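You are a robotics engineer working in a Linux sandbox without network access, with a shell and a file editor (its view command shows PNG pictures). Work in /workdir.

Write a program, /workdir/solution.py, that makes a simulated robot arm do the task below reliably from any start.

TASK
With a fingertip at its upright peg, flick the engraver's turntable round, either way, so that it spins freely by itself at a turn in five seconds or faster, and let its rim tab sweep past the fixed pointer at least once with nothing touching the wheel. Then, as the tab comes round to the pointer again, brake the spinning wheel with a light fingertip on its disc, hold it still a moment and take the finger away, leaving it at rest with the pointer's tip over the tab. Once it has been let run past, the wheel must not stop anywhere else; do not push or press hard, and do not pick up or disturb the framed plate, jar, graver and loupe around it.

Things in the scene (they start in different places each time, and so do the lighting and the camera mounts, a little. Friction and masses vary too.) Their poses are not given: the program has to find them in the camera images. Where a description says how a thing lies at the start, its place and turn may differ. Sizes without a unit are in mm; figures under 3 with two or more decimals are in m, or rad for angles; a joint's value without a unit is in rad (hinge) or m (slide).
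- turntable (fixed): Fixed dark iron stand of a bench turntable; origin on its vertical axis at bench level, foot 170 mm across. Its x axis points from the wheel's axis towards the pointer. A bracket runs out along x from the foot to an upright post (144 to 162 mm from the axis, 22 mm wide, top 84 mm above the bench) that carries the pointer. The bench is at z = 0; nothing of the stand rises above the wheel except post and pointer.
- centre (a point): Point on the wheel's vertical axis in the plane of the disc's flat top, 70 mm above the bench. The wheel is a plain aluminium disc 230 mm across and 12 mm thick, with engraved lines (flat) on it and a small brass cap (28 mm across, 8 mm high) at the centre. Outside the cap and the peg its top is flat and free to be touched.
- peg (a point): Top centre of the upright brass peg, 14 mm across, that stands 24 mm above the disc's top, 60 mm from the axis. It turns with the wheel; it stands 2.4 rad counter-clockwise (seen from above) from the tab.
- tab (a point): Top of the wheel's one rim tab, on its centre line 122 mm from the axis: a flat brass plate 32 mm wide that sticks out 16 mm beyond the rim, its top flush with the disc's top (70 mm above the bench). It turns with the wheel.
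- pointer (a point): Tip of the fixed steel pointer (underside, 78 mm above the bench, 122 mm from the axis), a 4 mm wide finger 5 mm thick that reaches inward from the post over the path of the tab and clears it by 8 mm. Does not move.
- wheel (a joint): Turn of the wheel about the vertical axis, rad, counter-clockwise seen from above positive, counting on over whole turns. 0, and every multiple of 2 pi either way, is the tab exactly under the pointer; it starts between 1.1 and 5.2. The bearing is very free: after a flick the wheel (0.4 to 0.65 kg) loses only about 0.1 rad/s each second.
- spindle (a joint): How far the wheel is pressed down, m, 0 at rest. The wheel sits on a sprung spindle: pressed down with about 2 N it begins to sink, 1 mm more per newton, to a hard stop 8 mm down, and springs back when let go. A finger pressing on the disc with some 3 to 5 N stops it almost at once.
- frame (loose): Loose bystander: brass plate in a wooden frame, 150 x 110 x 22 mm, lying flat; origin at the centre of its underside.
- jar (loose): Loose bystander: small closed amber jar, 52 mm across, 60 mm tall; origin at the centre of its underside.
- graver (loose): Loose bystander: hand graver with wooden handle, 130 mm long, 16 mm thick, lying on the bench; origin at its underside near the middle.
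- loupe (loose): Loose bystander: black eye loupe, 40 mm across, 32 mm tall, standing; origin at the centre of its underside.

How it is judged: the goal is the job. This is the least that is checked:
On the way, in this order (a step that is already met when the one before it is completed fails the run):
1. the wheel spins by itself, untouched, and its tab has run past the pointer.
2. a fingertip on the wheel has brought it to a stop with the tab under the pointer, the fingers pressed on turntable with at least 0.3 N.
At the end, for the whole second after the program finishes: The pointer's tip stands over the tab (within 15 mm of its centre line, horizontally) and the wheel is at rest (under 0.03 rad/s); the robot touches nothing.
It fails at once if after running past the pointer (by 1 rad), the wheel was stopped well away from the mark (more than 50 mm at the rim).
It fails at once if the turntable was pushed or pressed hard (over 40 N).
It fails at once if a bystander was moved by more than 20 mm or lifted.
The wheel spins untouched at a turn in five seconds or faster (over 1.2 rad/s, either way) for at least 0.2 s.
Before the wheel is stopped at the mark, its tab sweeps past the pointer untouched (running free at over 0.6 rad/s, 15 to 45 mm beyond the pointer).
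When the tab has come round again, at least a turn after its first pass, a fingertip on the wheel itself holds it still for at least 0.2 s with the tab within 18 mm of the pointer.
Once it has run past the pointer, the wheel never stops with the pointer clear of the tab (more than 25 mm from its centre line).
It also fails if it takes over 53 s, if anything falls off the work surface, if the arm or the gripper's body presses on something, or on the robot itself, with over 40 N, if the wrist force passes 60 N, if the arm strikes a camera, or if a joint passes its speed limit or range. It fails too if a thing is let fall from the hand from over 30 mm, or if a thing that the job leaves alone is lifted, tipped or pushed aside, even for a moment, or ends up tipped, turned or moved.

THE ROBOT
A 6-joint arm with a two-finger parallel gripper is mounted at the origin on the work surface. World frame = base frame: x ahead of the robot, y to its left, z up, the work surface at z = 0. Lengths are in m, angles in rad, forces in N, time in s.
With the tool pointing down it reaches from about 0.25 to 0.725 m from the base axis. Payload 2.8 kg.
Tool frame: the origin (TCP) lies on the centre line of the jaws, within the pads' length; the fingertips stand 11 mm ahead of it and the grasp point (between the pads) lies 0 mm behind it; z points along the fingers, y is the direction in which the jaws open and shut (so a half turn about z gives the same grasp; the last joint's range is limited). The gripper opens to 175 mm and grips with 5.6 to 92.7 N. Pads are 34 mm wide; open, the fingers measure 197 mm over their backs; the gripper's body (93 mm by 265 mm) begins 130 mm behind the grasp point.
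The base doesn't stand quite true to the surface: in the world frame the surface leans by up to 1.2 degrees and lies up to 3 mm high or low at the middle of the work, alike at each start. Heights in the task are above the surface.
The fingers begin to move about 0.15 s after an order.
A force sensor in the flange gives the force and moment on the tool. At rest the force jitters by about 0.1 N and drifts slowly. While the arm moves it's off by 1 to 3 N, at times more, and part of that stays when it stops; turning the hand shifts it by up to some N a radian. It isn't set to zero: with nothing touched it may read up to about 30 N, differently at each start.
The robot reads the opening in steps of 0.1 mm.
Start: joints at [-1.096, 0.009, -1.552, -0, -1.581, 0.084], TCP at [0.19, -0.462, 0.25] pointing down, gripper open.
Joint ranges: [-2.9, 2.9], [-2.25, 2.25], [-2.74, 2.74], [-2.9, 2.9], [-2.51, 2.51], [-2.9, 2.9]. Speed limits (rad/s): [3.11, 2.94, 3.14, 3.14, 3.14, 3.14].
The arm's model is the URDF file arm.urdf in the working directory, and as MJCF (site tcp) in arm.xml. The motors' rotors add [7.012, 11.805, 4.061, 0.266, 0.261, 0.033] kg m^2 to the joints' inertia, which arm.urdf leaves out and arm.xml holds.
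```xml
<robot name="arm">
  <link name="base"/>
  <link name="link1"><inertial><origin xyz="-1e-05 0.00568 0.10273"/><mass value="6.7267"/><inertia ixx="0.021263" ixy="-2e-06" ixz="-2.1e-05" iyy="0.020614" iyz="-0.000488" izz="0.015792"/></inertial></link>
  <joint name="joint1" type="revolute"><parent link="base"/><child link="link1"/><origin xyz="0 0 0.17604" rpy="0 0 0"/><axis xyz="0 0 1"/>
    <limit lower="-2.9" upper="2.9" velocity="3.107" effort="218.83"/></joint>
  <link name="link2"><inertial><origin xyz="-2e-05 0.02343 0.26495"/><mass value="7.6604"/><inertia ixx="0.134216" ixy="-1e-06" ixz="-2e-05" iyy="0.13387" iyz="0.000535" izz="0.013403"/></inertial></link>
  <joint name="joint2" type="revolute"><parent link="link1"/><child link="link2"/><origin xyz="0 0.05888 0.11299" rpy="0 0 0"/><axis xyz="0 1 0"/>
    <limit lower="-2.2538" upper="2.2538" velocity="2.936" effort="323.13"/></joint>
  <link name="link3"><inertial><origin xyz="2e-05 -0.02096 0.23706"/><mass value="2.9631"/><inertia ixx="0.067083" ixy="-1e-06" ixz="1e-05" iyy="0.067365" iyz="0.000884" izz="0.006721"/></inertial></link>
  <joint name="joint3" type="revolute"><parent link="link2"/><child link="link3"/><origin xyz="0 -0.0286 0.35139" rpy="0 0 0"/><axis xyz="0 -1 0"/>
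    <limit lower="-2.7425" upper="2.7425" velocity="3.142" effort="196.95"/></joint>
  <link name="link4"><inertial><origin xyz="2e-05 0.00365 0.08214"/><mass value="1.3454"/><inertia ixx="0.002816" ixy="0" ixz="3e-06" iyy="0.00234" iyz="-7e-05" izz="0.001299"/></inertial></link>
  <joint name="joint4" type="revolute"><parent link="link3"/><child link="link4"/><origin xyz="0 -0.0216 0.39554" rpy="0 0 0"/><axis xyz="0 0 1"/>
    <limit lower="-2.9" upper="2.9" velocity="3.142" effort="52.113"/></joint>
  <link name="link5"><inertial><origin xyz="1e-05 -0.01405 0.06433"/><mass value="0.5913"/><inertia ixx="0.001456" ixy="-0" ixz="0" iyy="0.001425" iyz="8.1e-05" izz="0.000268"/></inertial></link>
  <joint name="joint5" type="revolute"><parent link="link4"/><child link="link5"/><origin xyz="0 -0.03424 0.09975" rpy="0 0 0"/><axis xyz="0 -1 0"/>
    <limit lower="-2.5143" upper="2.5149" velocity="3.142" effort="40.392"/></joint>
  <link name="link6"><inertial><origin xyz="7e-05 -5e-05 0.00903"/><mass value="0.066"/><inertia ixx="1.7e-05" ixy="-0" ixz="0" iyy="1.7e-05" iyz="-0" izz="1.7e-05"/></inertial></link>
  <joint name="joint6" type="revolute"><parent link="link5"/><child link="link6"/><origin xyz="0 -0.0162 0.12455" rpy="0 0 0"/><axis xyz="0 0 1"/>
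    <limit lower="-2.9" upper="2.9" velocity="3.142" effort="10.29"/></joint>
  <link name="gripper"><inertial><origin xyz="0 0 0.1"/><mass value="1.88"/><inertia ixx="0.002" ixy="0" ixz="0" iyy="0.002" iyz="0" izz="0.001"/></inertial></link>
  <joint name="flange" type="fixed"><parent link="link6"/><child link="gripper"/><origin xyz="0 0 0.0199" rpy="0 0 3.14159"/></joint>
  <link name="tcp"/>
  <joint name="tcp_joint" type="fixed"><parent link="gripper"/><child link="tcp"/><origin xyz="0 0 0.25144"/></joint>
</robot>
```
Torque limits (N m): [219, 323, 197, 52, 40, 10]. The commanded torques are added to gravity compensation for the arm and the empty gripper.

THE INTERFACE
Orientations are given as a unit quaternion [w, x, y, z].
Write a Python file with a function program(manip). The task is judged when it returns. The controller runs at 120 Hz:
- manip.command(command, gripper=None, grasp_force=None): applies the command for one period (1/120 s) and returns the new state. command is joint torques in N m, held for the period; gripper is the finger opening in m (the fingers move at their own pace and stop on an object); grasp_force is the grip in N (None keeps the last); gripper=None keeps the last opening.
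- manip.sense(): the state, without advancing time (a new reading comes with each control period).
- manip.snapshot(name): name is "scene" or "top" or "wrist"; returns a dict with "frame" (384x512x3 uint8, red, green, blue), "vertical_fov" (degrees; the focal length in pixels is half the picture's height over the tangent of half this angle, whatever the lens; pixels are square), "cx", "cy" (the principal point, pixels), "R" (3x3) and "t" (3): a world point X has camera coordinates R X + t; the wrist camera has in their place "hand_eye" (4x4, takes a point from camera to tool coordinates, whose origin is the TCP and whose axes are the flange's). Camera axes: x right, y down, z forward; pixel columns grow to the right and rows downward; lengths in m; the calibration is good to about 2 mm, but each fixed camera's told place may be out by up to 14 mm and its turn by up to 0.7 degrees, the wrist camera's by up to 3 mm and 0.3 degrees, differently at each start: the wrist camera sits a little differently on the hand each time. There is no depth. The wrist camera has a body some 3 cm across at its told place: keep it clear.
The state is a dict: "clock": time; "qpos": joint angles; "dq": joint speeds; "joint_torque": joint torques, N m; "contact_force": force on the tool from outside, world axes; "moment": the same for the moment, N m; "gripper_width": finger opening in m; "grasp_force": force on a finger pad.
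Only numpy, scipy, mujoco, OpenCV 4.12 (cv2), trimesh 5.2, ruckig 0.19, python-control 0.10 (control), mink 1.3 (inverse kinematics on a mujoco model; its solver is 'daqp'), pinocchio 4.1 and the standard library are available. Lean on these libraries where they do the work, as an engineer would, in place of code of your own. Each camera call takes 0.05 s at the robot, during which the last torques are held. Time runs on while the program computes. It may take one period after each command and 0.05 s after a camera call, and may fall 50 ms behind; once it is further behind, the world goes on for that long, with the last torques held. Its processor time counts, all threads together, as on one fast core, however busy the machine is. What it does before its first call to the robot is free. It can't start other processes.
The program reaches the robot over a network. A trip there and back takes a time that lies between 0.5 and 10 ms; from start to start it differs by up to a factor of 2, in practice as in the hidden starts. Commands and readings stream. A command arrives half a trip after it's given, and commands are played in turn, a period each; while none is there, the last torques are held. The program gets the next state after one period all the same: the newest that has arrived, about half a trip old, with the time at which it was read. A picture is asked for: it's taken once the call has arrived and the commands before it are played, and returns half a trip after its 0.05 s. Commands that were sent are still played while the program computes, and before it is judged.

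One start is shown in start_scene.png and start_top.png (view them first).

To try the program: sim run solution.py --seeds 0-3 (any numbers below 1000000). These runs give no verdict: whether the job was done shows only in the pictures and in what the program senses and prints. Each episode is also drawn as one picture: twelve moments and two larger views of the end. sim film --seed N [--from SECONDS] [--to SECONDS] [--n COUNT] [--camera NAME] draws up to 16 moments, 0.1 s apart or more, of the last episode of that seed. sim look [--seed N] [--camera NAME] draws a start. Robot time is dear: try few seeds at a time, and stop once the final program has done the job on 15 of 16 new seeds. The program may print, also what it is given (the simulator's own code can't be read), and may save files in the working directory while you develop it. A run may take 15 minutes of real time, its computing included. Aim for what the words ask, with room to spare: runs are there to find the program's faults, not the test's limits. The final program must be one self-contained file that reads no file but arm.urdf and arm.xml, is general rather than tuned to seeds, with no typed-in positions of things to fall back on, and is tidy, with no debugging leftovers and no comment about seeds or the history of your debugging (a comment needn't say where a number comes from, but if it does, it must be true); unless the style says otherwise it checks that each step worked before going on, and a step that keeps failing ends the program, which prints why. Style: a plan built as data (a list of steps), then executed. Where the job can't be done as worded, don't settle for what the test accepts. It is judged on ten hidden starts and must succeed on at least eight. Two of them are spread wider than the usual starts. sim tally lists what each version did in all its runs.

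View /workdir/start_scene.png

View /workdir/start_top.png

```bash
cd /workdir; ls -la; cat arm.xml; sim --help; nproc
```

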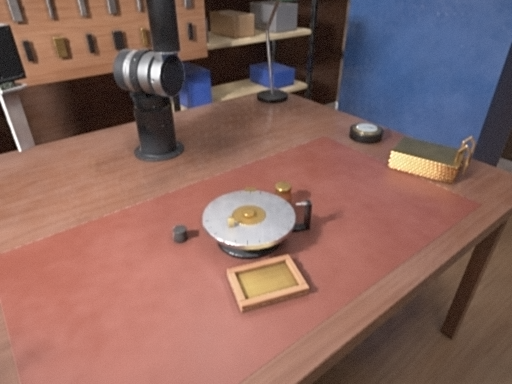

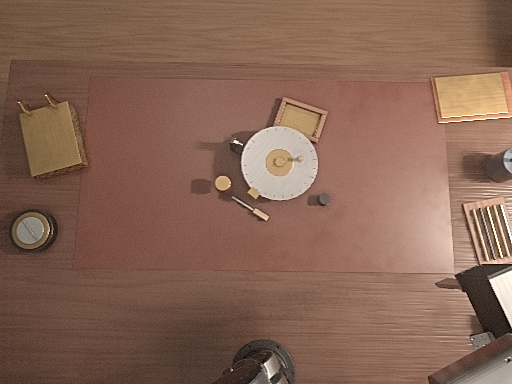

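```text
total 568
drwxr-xr-x  3 agent agent   4096 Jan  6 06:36 .
drwxr-xr-x 23 root  root    4096 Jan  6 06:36 ..
-rw-r--r--  1 agent agent   3052 Jan  1  1970 arm.urdf
-rw-r--r--  1 agent agent   2090 Jan  1  1970 arm.xml
drwxr-xr-x  2 agent agent   4096 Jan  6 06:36 pics
-rw-r--r--  1 agent agent 272967 Jan  1  1970 start_scene.png
-rw-r--r--  1 agent agent 285371 Jan  1  1970 start_top.png
<mujoco model="arm">
  <compiler angle="radian" eulerseq="XYZ"/>
  <worldbody>
    <body name="link1" pos="0 0 0.17604" euler="0 0 0">
      <joint name="joint1" axis="0 0 1" range="-2.9 2.9" armature="7.01"/>
      <inertial pos="-1e-05 0.00568 0.10273" mass="6.7267" fullinertia="0.021263 0.020614 0.015792 -2e-06 -2.1e-05 -0.000488"/>
      <body name="link2" pos="0 0.05888 0.11299" euler="0 0 0">
        <joint name="joint2" axis="0 1 0" range="-2.2538 2.2538" armature="11.8"/>
        <inertial pos="-2e-05 0.02343 0.26495" mass="7.6604" fullinertia="0.134216 0.13387 0.013403 -1e-06 -2e-05 0.000535"/>
        <body name="link3" pos="0 -0.0286 0.35139" euler="0 0 0">
          <joint name="joint3" axis="0 -1 0" range="-2.7425 2.7425" armature="4.06"/>
          <inertial pos="2e-05 -0.02096 0.23706" mass="2.9631" fullinertia="0.067083 0.067365 0.006721 -1e-06 1e-05 0.000884"/>
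          <body name="link4" pos="0 -0.0216 0.39554" euler="0 0 0">
            <joint name="joint4" axis="0 0 1" range="-2.9 2.9" armature="0.266"/>
            <inertial pos="2e-05 0.00365 0.08214" mass="1.3454" fullinertia="0.002816 0.00234 0.001299 0 3e-06 -7e-05"/>
            <body name="link5" pos="0 -0.03424 0.09975" euler="0 0 0">
              <joint name="joint5" axis="0 -1 0" range="-2.5143 2.5149" armature="0.261"/>
              <inertial pos="1e-05 -0.01405 0.06433" mass="0.5913" fullinertia="0.001456 0.001425 0.000268 -0 0 8.1e-05"/>
              <body name="link6" pos="0 -0.0162 0.12455" euler="0 0 0">
                <joint name="joint6" axis="0 0 1" range="-2.9 2.9" armature="0.0325"/>
                <inertial pos="7e-05 -5e-05 0.00903" mass="0.066" fullinertia="1.7e-05 1.7e-05 1.7e-05 -0 0 -0"/>
                <body name="gripper" pos="0 0 0.0199" euler="0 0 3.14159">
                  <inertial pos="0 0 0.100" mass="1.88" diaginertia="0.002 0.002 0.001"/>
                  <site name="tcp" pos="0 0 0.25144"/>
                </body>
              </body>
            </body>
          </body>
        </body>
      </body>
    </body>
  </worldbody>
</mujoco>usage: sim [-h] {run,look,film,tally} ...

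positional arguments:
  {run,look,film,tally}

options:
  -h, --help            show this help message and exit
4
```

```bash
cd /workdir; for c in run look film tally; do sim $c --help; done; sim look --seed 1 --camera wrist; sim look --seed 1 --camera top; sim look --seed 2; ls pics; python -V
```

```text
usage: sim run [-h] [--seeds SEEDS] [--film] program

positional arguments:
  program

options:
  -h, --help     show this help message and exit
  --seeds SEEDS
  --film
usage: sim look [-h] [--seed SEED] [--camera CAMERA]

options:
  -h, --help       show this help message and exit
  --seed SEED
  --camera CAMERA
usage: sim film [-h] [--seed SEED] [--from START] [--to STOP] [--n N]
                [--camera CAMERA]

options:
  -h, --help       show this help message and exit
  --seed SEED
  --from START
  --to STOP
  --n N
  --camera CAMERA
usage: sim tally [-h] [program]

positional arguments:
  program

options:
  -h, --help  show this help message and exit
picture: /workdir/pics/look_1.png
picture: /workdir/pics/look_2.png
picture: /workdir/pics/look_3.png
look_1.png
look_2.png
look_3.png
Python 3.13.15
```

View /workdir/pics/look_1.png

View /workdir/pics/look_2.png

View /workdir/pics/look_3.png

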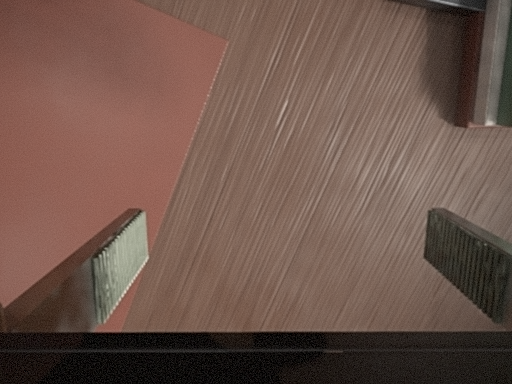

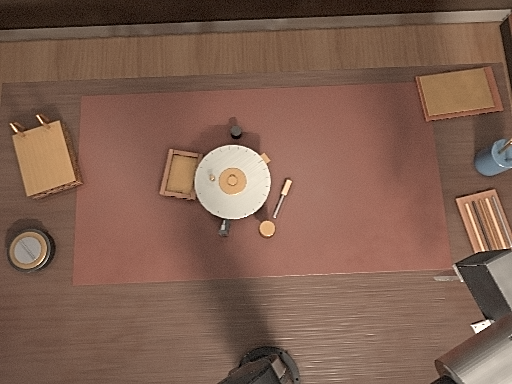

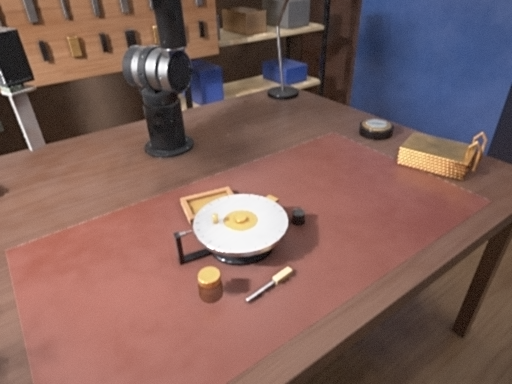

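```bash
cd /workdir; mkdir -p dev; cat > dev/probe0.py <<'E'
import numpy as np, pickle, time
def program(manip):
    np.set_printoptions(precision=4,suppress=True)
    s=manip.sense(); print(s)
    out={}
    for n in ("top","scene","wrist"):
        p=manip.snapshot(n); out[n]=p
        print(n,{k:v for k,v in p.items() if k!='frame'}, manip.sense()['clock'])
    for i in range(60):
        s=manip.command(np.zeros(6),gripper=0.0)
        if i<5 or i%10==0: print(s['clock'],s['qpos'],s['dq'],s['gripper_width'],s['contact_force'])
    pickle.dump(out,open('dev/p0_%d.pkl'%(time.time()*1000%1e8),'wb'))
E
sim run dev/probe0.py --seeds 0; ls dev pics
```

```text
seed 0: ran (1.95 s)
  peaks (forces smoothed over 0.04 s; joint_speed as a share of its limit): {'wrist_N': 0.04, 'joint_speed': 0.0}
  printed:
    {'clock': 0.0, 'qpos': array([-1.0964,  0.0089, -1.553 ,  0.0001, -1.5809,  0.0836]), 'dq': array([ 0.0006, -0.0003, -0.0012, -0.0005, -0.001 , -0.    ]), 'joint_torque': array([  0.1777, -26.3655,  25.5986,  -1.2545,  -0.085 ,   0.0244]), 'contact_force': array([  4.9638,   9.3318, -15.6175]), 'moment': array([ 0.3012, -0.0204,  0.0842]), 'grasp_force': 0.0, 'gripper_width': 0.174879}
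    top {'vertical_fov': 51.868852527822426, 'cx': 251.1988252348199, 'cy': 193.43486396102497, 'R': array([[-0.013 , -0.9998,  0.0144],
           [-0.9812,  0.01  , -0.1926],
           [ 0.1925, -0.0166, -0.9812]]), 't': array([0.0237, 0.5414, 1.1217])} 0.05
    scene {'vertical_fov': 54.89255519611988, 'cx': 253.4421331874692, 'cy': 188.9583180618385, 'R': array([[ 0.5912,  0.8065, -0.0026],
           [ 0.4381, -0.3239, -0.8385],
           [-0.6772,  0.4946, -0.5448]]), 't': array([-0.3331, -0.1449,  1.3953])} 0.1
    wrist {'vertical_fov': 50.96658873646093, 'cx': 253.1564058286542, 'cy': 192.71310713728158, 'hand_eye': array([[ 0.0019, -0.9749, -0.2227,  0.081 ],
           [ 1.    ,  0.0017,  0.001 , -0.0227],
           [-0.0006, -0.2227,  0.9749, -0.233 ],
           [ 0.    ,  0.    ,  0.    ,  1.    ]])} 0.15
    0.1583 [-1.0964  0.0089 -1.553   0.0001 -1.5809  0.0836] [ 0.0001 -0.0005 -0.0002  0.0009  0.0001 -0.0009] 0.174879 [  4.8479   9.4134 -15.7456]
    0.1667 [-1.0964  0.0089 -1.553   0.0001 -1.5809  0.0836] [0.001  0.0009 0.0005 0.0005 0.0005 0.0006] 0.174879 [  5.0938   9.3481 -15.5587]
    0.175 [-1.0964  0.0089 -1.553   0.0001 -1.5809  0.0836] [ 0.0002  0.0002  0.0002 -0.0001 -0.0004  0.0006] 0.174879 [  5.011    9.4137 -15.5549]
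    0.1833 [-1.0964  0.0089 -1.553   0.0001 -1.5809  0.0836] [-0.0002 -0.0011 -0.0006 -0.     -0.      0.0005] 0.174879 [  5.0567   9.451  -15.5794]
    0.1917 [-1.0964  0.0089 -1.553   0.0001 -1.5809  0.0836] [ 0.     -0.0008  0.0006 -0.0003 -0.0002 -0.0002] 0.174879 [  5.0693   9.3566 -15.5543]
    0.2417 [-1.0964  0.0089 -1.553   0.0001 -1.5809  0.0836] [ 0.0006  0.0007  0.0004  0.0011  0.0012 -0.0004] 0.174879 [  4.9655   9.3029 -15.5602]
    0.325 [-1.0964  0.0089 -1.553   0.0001 -1.5809  0.0836] [-0.0008  0.0007 -0.0005  0.0001  0.0002  0.0008] 0.173101 [  4.9369   9.4291 -15.6172]
    0.4083 [-1.0964  0.0089 -1.553   0.0001 -1.5809  0.0836] [-0.0005 -0.0009  0.0005 -0.0006  0.0003 -0.001 ] 0.157353 [  4.7667   9.1752 -15.5965]
    0.4917 [-1.0964  0.0089 -1.553   0.0001 -1.5809  0.0836] [ 0.0001  0.0005 -0.0008  0.0008 -0.0005 -0.0005] 0.137287 [  4.925    9.4103 -15.7391]
    0.575 [-1.0964  0.009  -1.553   0.0001 -1.5809  0.0836] [ 0.0006  0.0005  0.0002  0.0014 -0.0001  0.0007] 0.11633199999999999 [  5.0101   9.3464 -15.8416]
seed 0 drawn, picture: /workdir/pics/film_1_0.png
1 run
dev:
p0_17466795.pkl
probe0.py

pics:
film_1_0.png
look_1.png
look_2.png
look_3.png
```

```bash
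cd /workdir; cat > dev/k.py <<'E'
import mujoco, numpy as np, mink, time, pickle,glob,cv2
np.set_printoptions(precision=3,suppress=True)
m=mujoco.MjModel.from_xml_path('arm.xml'); d=mujoco.MjData(m)
for q in ([-1.096, 0.009, -1.552, -0, -1.581, 0.084],[0,0,-1.57,0,-1.57,0],[0,0,-1.57,0,-1.57,0.5]):
    d.qpos[:]=q; mujoco.mj_forward(m,d); print(d.site_xpos, d.site_xmat.reshape(3,3))
M=np.zeros((6,6)); 
try: mujoco.mj_fullM(m,M,d.qM)
except Exception as e: print(e); mujoco.mj_fullM(m,d,M)
print(M, mujoco.__version__)
import inspect; print(inspect.signature(mink.solve_ik))
E
python dev/k.py
for s in 3 4 5 6 7 8; do sim look --seed $s --camera top; done
python - <<'E'
import cv2,numpy as np
ims=[cv2.imread(f'/workdir/pics/look_{i}.png') for i in range(4,10)]
cv2.imwrite('/workdir/dev/m.png',np.vstack([np.hstack(ims[:3]),np.hstack(ims[3:])]))
E
```

View /workdir/dev/m.png

```text
[[ 0.191 -0.462  0.249]] [[ 0.381 -0.925 -0.   ]
 [-0.925 -0.381  0.   ]
 [-0.     0.    -1.   ]]
[[ 0.496 -0.042  0.245]] [[ 1.     0.     0.002]
 [ 0.    -1.     0.   ]
 [ 0.002  0.    -1.   ]]
[[ 0.496 -0.042  0.245]] [[ 0.878 -0.479  0.002]
 [-0.479 -0.878 -0.   ]
 [ 0.001 -0.001 -1.   ]]
mj_fullM(): incompatible function arguments. The following argument types are supported:
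    1. (m: mujoco._structs.MjModel, d: mujoco._structs.MjData, dst: typing.Annotated[numpy.typing.NDArray[numpy.float64], "[m, n]", "flags.writeable", "flags.c_contiguous"]) -> None

Invoked with: <mujoco._structs.MjModel object at 0x7f2687f55bf0>, array([[0., 0., 0., 0., 0., 0.],
       [0., 0., 0., 0., 0., 0.],
       [0., 0., 0., 0., 0., 0.],
       [0., 0., 0., 0., 0., 0.],
       [0., 0., 0., 0., 0., 0.],
       [0., 0., 0., 0., 0., 0.]]), array([ 8.264, 14.248, -0.166,  5.345, -1.108,  0.021,  0.393, -0.06 ,
        0.06 ,  0.251,  0.38 , -0.   ,  0.12 ,  0.058,  0.021,  0.034,
       -0.   ,  0.   , -0.   , -0.   , -0.001])
[[ 8.264 -0.166  0.021  0.251  0.021 -0.001]
 [-0.166 14.248 -1.108  0.06   0.058 -0.   ]
 [ 0.021 -1.108  5.345 -0.06   0.12  -0.   ]
 [ 0.251  0.06  -0.06   0.393 -0.     0.   ]
 [ 0.021  0.058  0.12  -0.     0.38  -0.   ]
 [-0.001 -0.    -0.     0.    -0.     0.034]] 3.10.0
(configuration: mink.configuration.Configuration, tasks: Sequence[mink.tasks.task.BaseTask], dt: float, solver: str, damping: float = 1e-12, safety_break: bool = False, limits: Optional[Sequence[mink.limits.limit.Limit]] = None, constraints: Optional[Sequence[mink.tasks.task.Task]] = None, **kwargs) -> numpy.ndarray
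picture: /workdir/pics/look_4.png
picture: /workdir/pics/look_5.png
picture: /workdir/pics/look_6.png
picture: /workdir/pics/look_7.png
picture: /workdir/pics/look_8.png
picture: /workdir/pics/look_9.png
```

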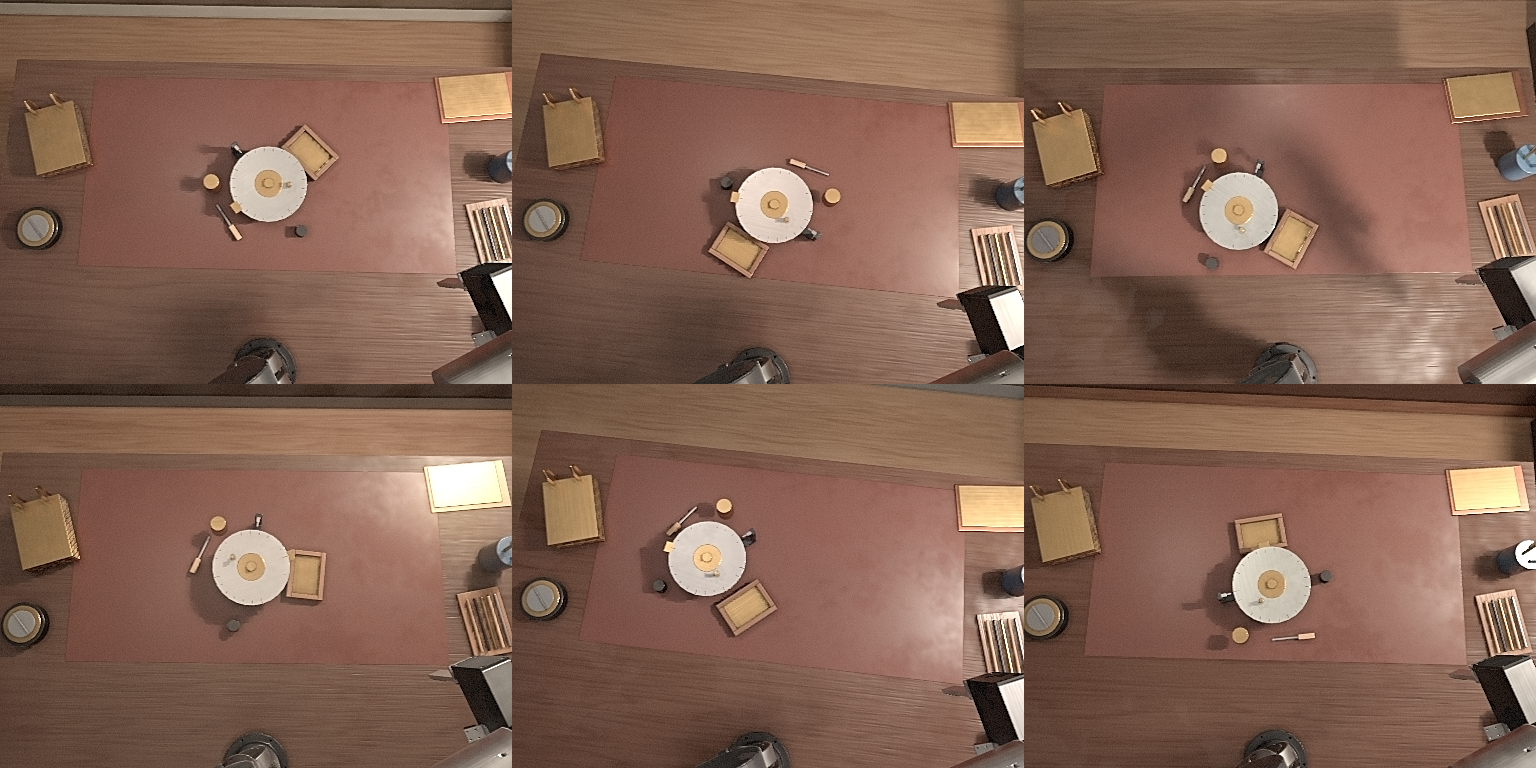

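```bash
cd /workdir; cat > dev/base.py <<'E'
import cv2
import mink
import mujoco
import numpy as np
import ruckig
from scipy.interpolate import CubicSpline
from scipy.optimize import least_squares

cv2.setNumThreads(1)
DT = 1 / 120
DISC_Z, DISC_R = 0.070, 0.115
TIP = 0.011

class StepFailed(Exception):
    pass

def unit(a):
    return np.array([np.cos(a), np.sin(a), 0.0])

def wrap(a):
    return (a + np.pi) % (2 * np.pi) - np.pi

UP = np.array([0.0, 0.0, 1.0])

class Arm:
    BANDWIDTH = np.array([26.0, 26.0, 26.0, 34.0, 34.0, 40.0])
    def __init__(self, manip):
        self.model = mujoco.MjModel.from_xml_path("arm.xml")
        self.model.opt.gravity[:] = 0
        self.data = mujoco.MjData(self.model)
        self.config = mink.Configuration(self.model)
        self.task = mink.FrameTask("tcp", "site", position_cost=1.0, orientation_cost=0.3, lm_damping=1e-3)
        self.manip = manip
        self.state = manip.sense()
        self.q_ref = np.array(self.state["qpos"])
        self.bias = np.zeros(6)
        self.log=[]

    def tool_pose(self, q):
        self.data.qpos[:] = q
        mujoco.mj_kinematics(self.model, self.data)
        pose = np.eye(4)
        pose[:3, :3] = self.data.site_xmat[0].reshape(3, 3)
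        pose[:3, 3] = self.data.site_xpos[0]
        return pose

    def tip(self, q=None):
        pose = self.tool_pose(self.state["qpos"] if q is None else q)
        return pose[:3, 3] + TIP * pose[:3, 2]

    def solve(self, tip, yaw, seed=None):
        if seed is None:
            bearing = np.arctan2(tip[1], tip[0])
            seed = np.array([bearing, -0.1, -1.6, 0.0, -1.6, np.clip(wrap(bearing - yaw), -2.8, 2.8)])
        rotation = np.column_stack([unit(yaw), unit(yaw - np.pi / 2), -UP])
        self.task.set_target(mink.SE3.from_rotation_and_translation(mink.SO3.from_matrix(rotation), tip + TIP * UP))
        self.config.update(seed)
        for _ in range(30):
            if np.linalg.norm(self.task.compute_error(self.config)) < 2e-6:
                return self.config.q.copy()
            self.config.integrate_inplace(mink.solve_ik(self.config, [self.task], 1.0, "daqp", limits=[]), 1.0)
        raise StepFailed("out of reach")

    def tick(self, q, dq=0.0, ddq=0.0):
        s = self.state
        w = self.BANDWIDTH
        error = q - s["qpos"]
        self.data.qpos[:] = s["qpos"]; self.data.qvel[:] = dq
        mujoco.mj_forward(self.model, self.data)
        M = np.zeros((6, 6)); mujoco.mj_fullM(self.model, self.data, M)
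        self.bias += M @ (0.2 * w**3 * error) * DT
        tau = M @ (ddq + w**2 * error + 1.6 * w * (dq - s["dq"])) + self.data.qfrc_bias + self.bias
        self.q_ref = q
        self.log.append(np.r_[s['clock'], q, s['qpos'], s['dq'], tau, s['contact_force'], self.bias])
        self.state = self.manip.command(tau, gripper=0.0, grasp_force=20.0)

    def hold(self, seconds):
        for _ in range(round(seconds / DT)):
            self.tick(self.q_ref)

    def profile(self, length, speed, accel):
        inp = ruckig.InputParameter(1)
        inp.current_position, inp.target_position = [0.0], [length]
        inp.max_velocity, inp.max_acceleration, inp.max_jerk = [speed], [accel], [12 * accel]
        traj = ruckig.Trajectory(1)
        ruckig.Ruckig(1).calculate(inp, traj)
        return [np.ravel(traj.at_time(t)) for t in np.arange(DT, traj.duration + DT, DT)]

    def follow(self, path, profile, until=None):
        for s, v, a in profile:
            self.tick(path(s), path(s, 1) * v, path(s, 1) * a + path(s, 2) * v * v)
            if until and until():
                return True
        return False

    def swing(self, q):
        length = max(np.abs(q - self.q_ref).max(), 1e-4)
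        self.follow(CubicSpline([0, length], [self.q_ref, q]), self.profile(length, 1.5, 3.5))

    def line(self, goal, speed=0.2, accel=0.8, until=None):
        pose = self.tool_pose(self.q_ref)
        start, yaw = self.tip(self.q_ref), np.arctan2(pose[1, 0], pose[0, 0])
        length = np.linalg.norm(goal - start)
        knots = [self.q_ref]
        for f in (1/3, 2/3, 1):
            knots.append(self.solve(start + f * (goal - start), yaw, knots[-1]))
        return self.follow(CubicSpline(np.linspace(0, length, 4), knots), self.profile(length, speed, accel), until)

    def picture(self, name):
        self.state = self.manip.command(self.bias)
        q=self.state['qpos']; t0=self.state['clock']
        shot = self.manip.snapshot(name)
        self.state = self.manip.sense()
        shot['q0']=q; shot['q1']=self.state['qpos']; shot['t0']=t0; shot['t1']=self.state['clock']
        if name == "wrist":
            T = np.linalg.inv(self.tool_pose(q) @ shot["hand_eye"])
            shot["R"], shot["t"] = T[:3, :3], T[:3, 3]
        return shot

def project(shot, P):
    f = 192 / np.tan(np.radians(shot['vertical_fov']) / 2)
    c = P @ shot['R'].T + shot['t']
    return f * c[..., :2] / c[..., 2:] + [shot['cx'], shot['cy']]

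def sample(shot, P):
    uv = project(shot, P).astype(np.float32)
    return cv2.remap(shot['frame'], uv[..., 0], uv[..., 1], cv2.INTER_LINEAR)

def coarse(shot):
    cell=0.004
    xs, ys = np.arange(0.15, 0.9, cell), np.arange(-0.5, 0.5, cell)
    X, Y = np.meshgrid(xs, ys, indexing='ij')
    im = sample(shot, np.dstack([X, Y, np.full_like(X, DISC_Z)])).astype(np.float32)
    white = im.min(2)
    n = 35
    r = np.hypot(*np.mgrid[-n:n+1, -n:n+1]) * cell
    tpl = ((r < DISC_R) & (r > 0.042)).astype(np.float32)
    sc = cv2.matchTemplate(white, tpl, cv2.TM_CCOEFF_NORMED)
    i, j = np.unravel_index(sc.argmax(), sc.shape)
    return np.array([xs[i+n], ys[j+n], DISC_Z]), sc.max()
E
cat > dev/p1_tail.py <<'E'
import pickle,time
def program(manip):
    np.set_printoptions(precision=4,suppress=True)
    arm=Arm(manip); out={}
    out['top']=arm.picture('top'); c,sc=coarse(out['top']); print(c,sc)
    yaw=np.arctan2(c[1],c[0])
    arm.swing(arm.solve(c+0.22*UP-0.0*unit(yaw)+0.023*unit(yaw-np.pi/2),yaw)); arm.hold(0.4)
    out['view']=arm.picture('wrist'); print(arm.state['clock'], arm.state['gripper_width'])
    out['scene']=arm.picture('scene')
    arm.hold(0.1)
    arm.line(c+0.04*UP-0.09*unit(yaw)); arm.hold(0.4)
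    out['low']=arm.picture('wrist')
    out['scene2']=arm.picture('scene')
    arm.hold(0.3)
    out['log']=np.array(arm.log); out['c']=c
    pickle.dump(out,open('dev/p1_%d_%d.pkl'%(c[0]*1000,c[1]*1000),'wb'))
E
cat dev/base.py dev/p1_tail.py > dev/probe1.py; sim run dev/probe1.py --seeds 0,5,6 ; ls dev
```

```text
seed 0: ran (5.38 s)
  peaks (forces smoothed over 0.04 s; joint_speed as a share of its limit): {'wrist_N': 4.57, 'joint_speed': 0.48}
  printed:
    [ 0.626 -0.036  0.07 ] 0.8954162
    1.7417 0.000508
seed 5: ran (5.6 s)
  peaks (forces smoothed over 0.04 s; joint_speed as a share of its limit): {'wrist_N': 3.72, 'joint_speed': 0.48}
  printed:
    [0.474 0.128 0.07 ] 0.88071805
    1.9667 0.000508
seed 6: ran (5.44 s)
  peaks (forces smoothed over 0.04 s; joint_speed as a share of its limit): {'wrist_N': 4.16, 'joint_speed': 0.48}
  printed:
    [0.57  0.016 0.07 ] 0.92319477
    1.8083 0.000508
seed 0 drawn, picture: /workdir/pics/film_4_0.png
seed 5 drawn, picture: /workdir/pics/film_4_5.png
seed 6 drawn, picture: /workdir/pics/film_4_6.png
3 run
base.py
k.py
m.png
p0_17466795.pkl
p1_474_128.pkl
p1_570_16.pkl
p1_626_-35.pkl
p1_tail.py
probe0.py
probe1.py
```

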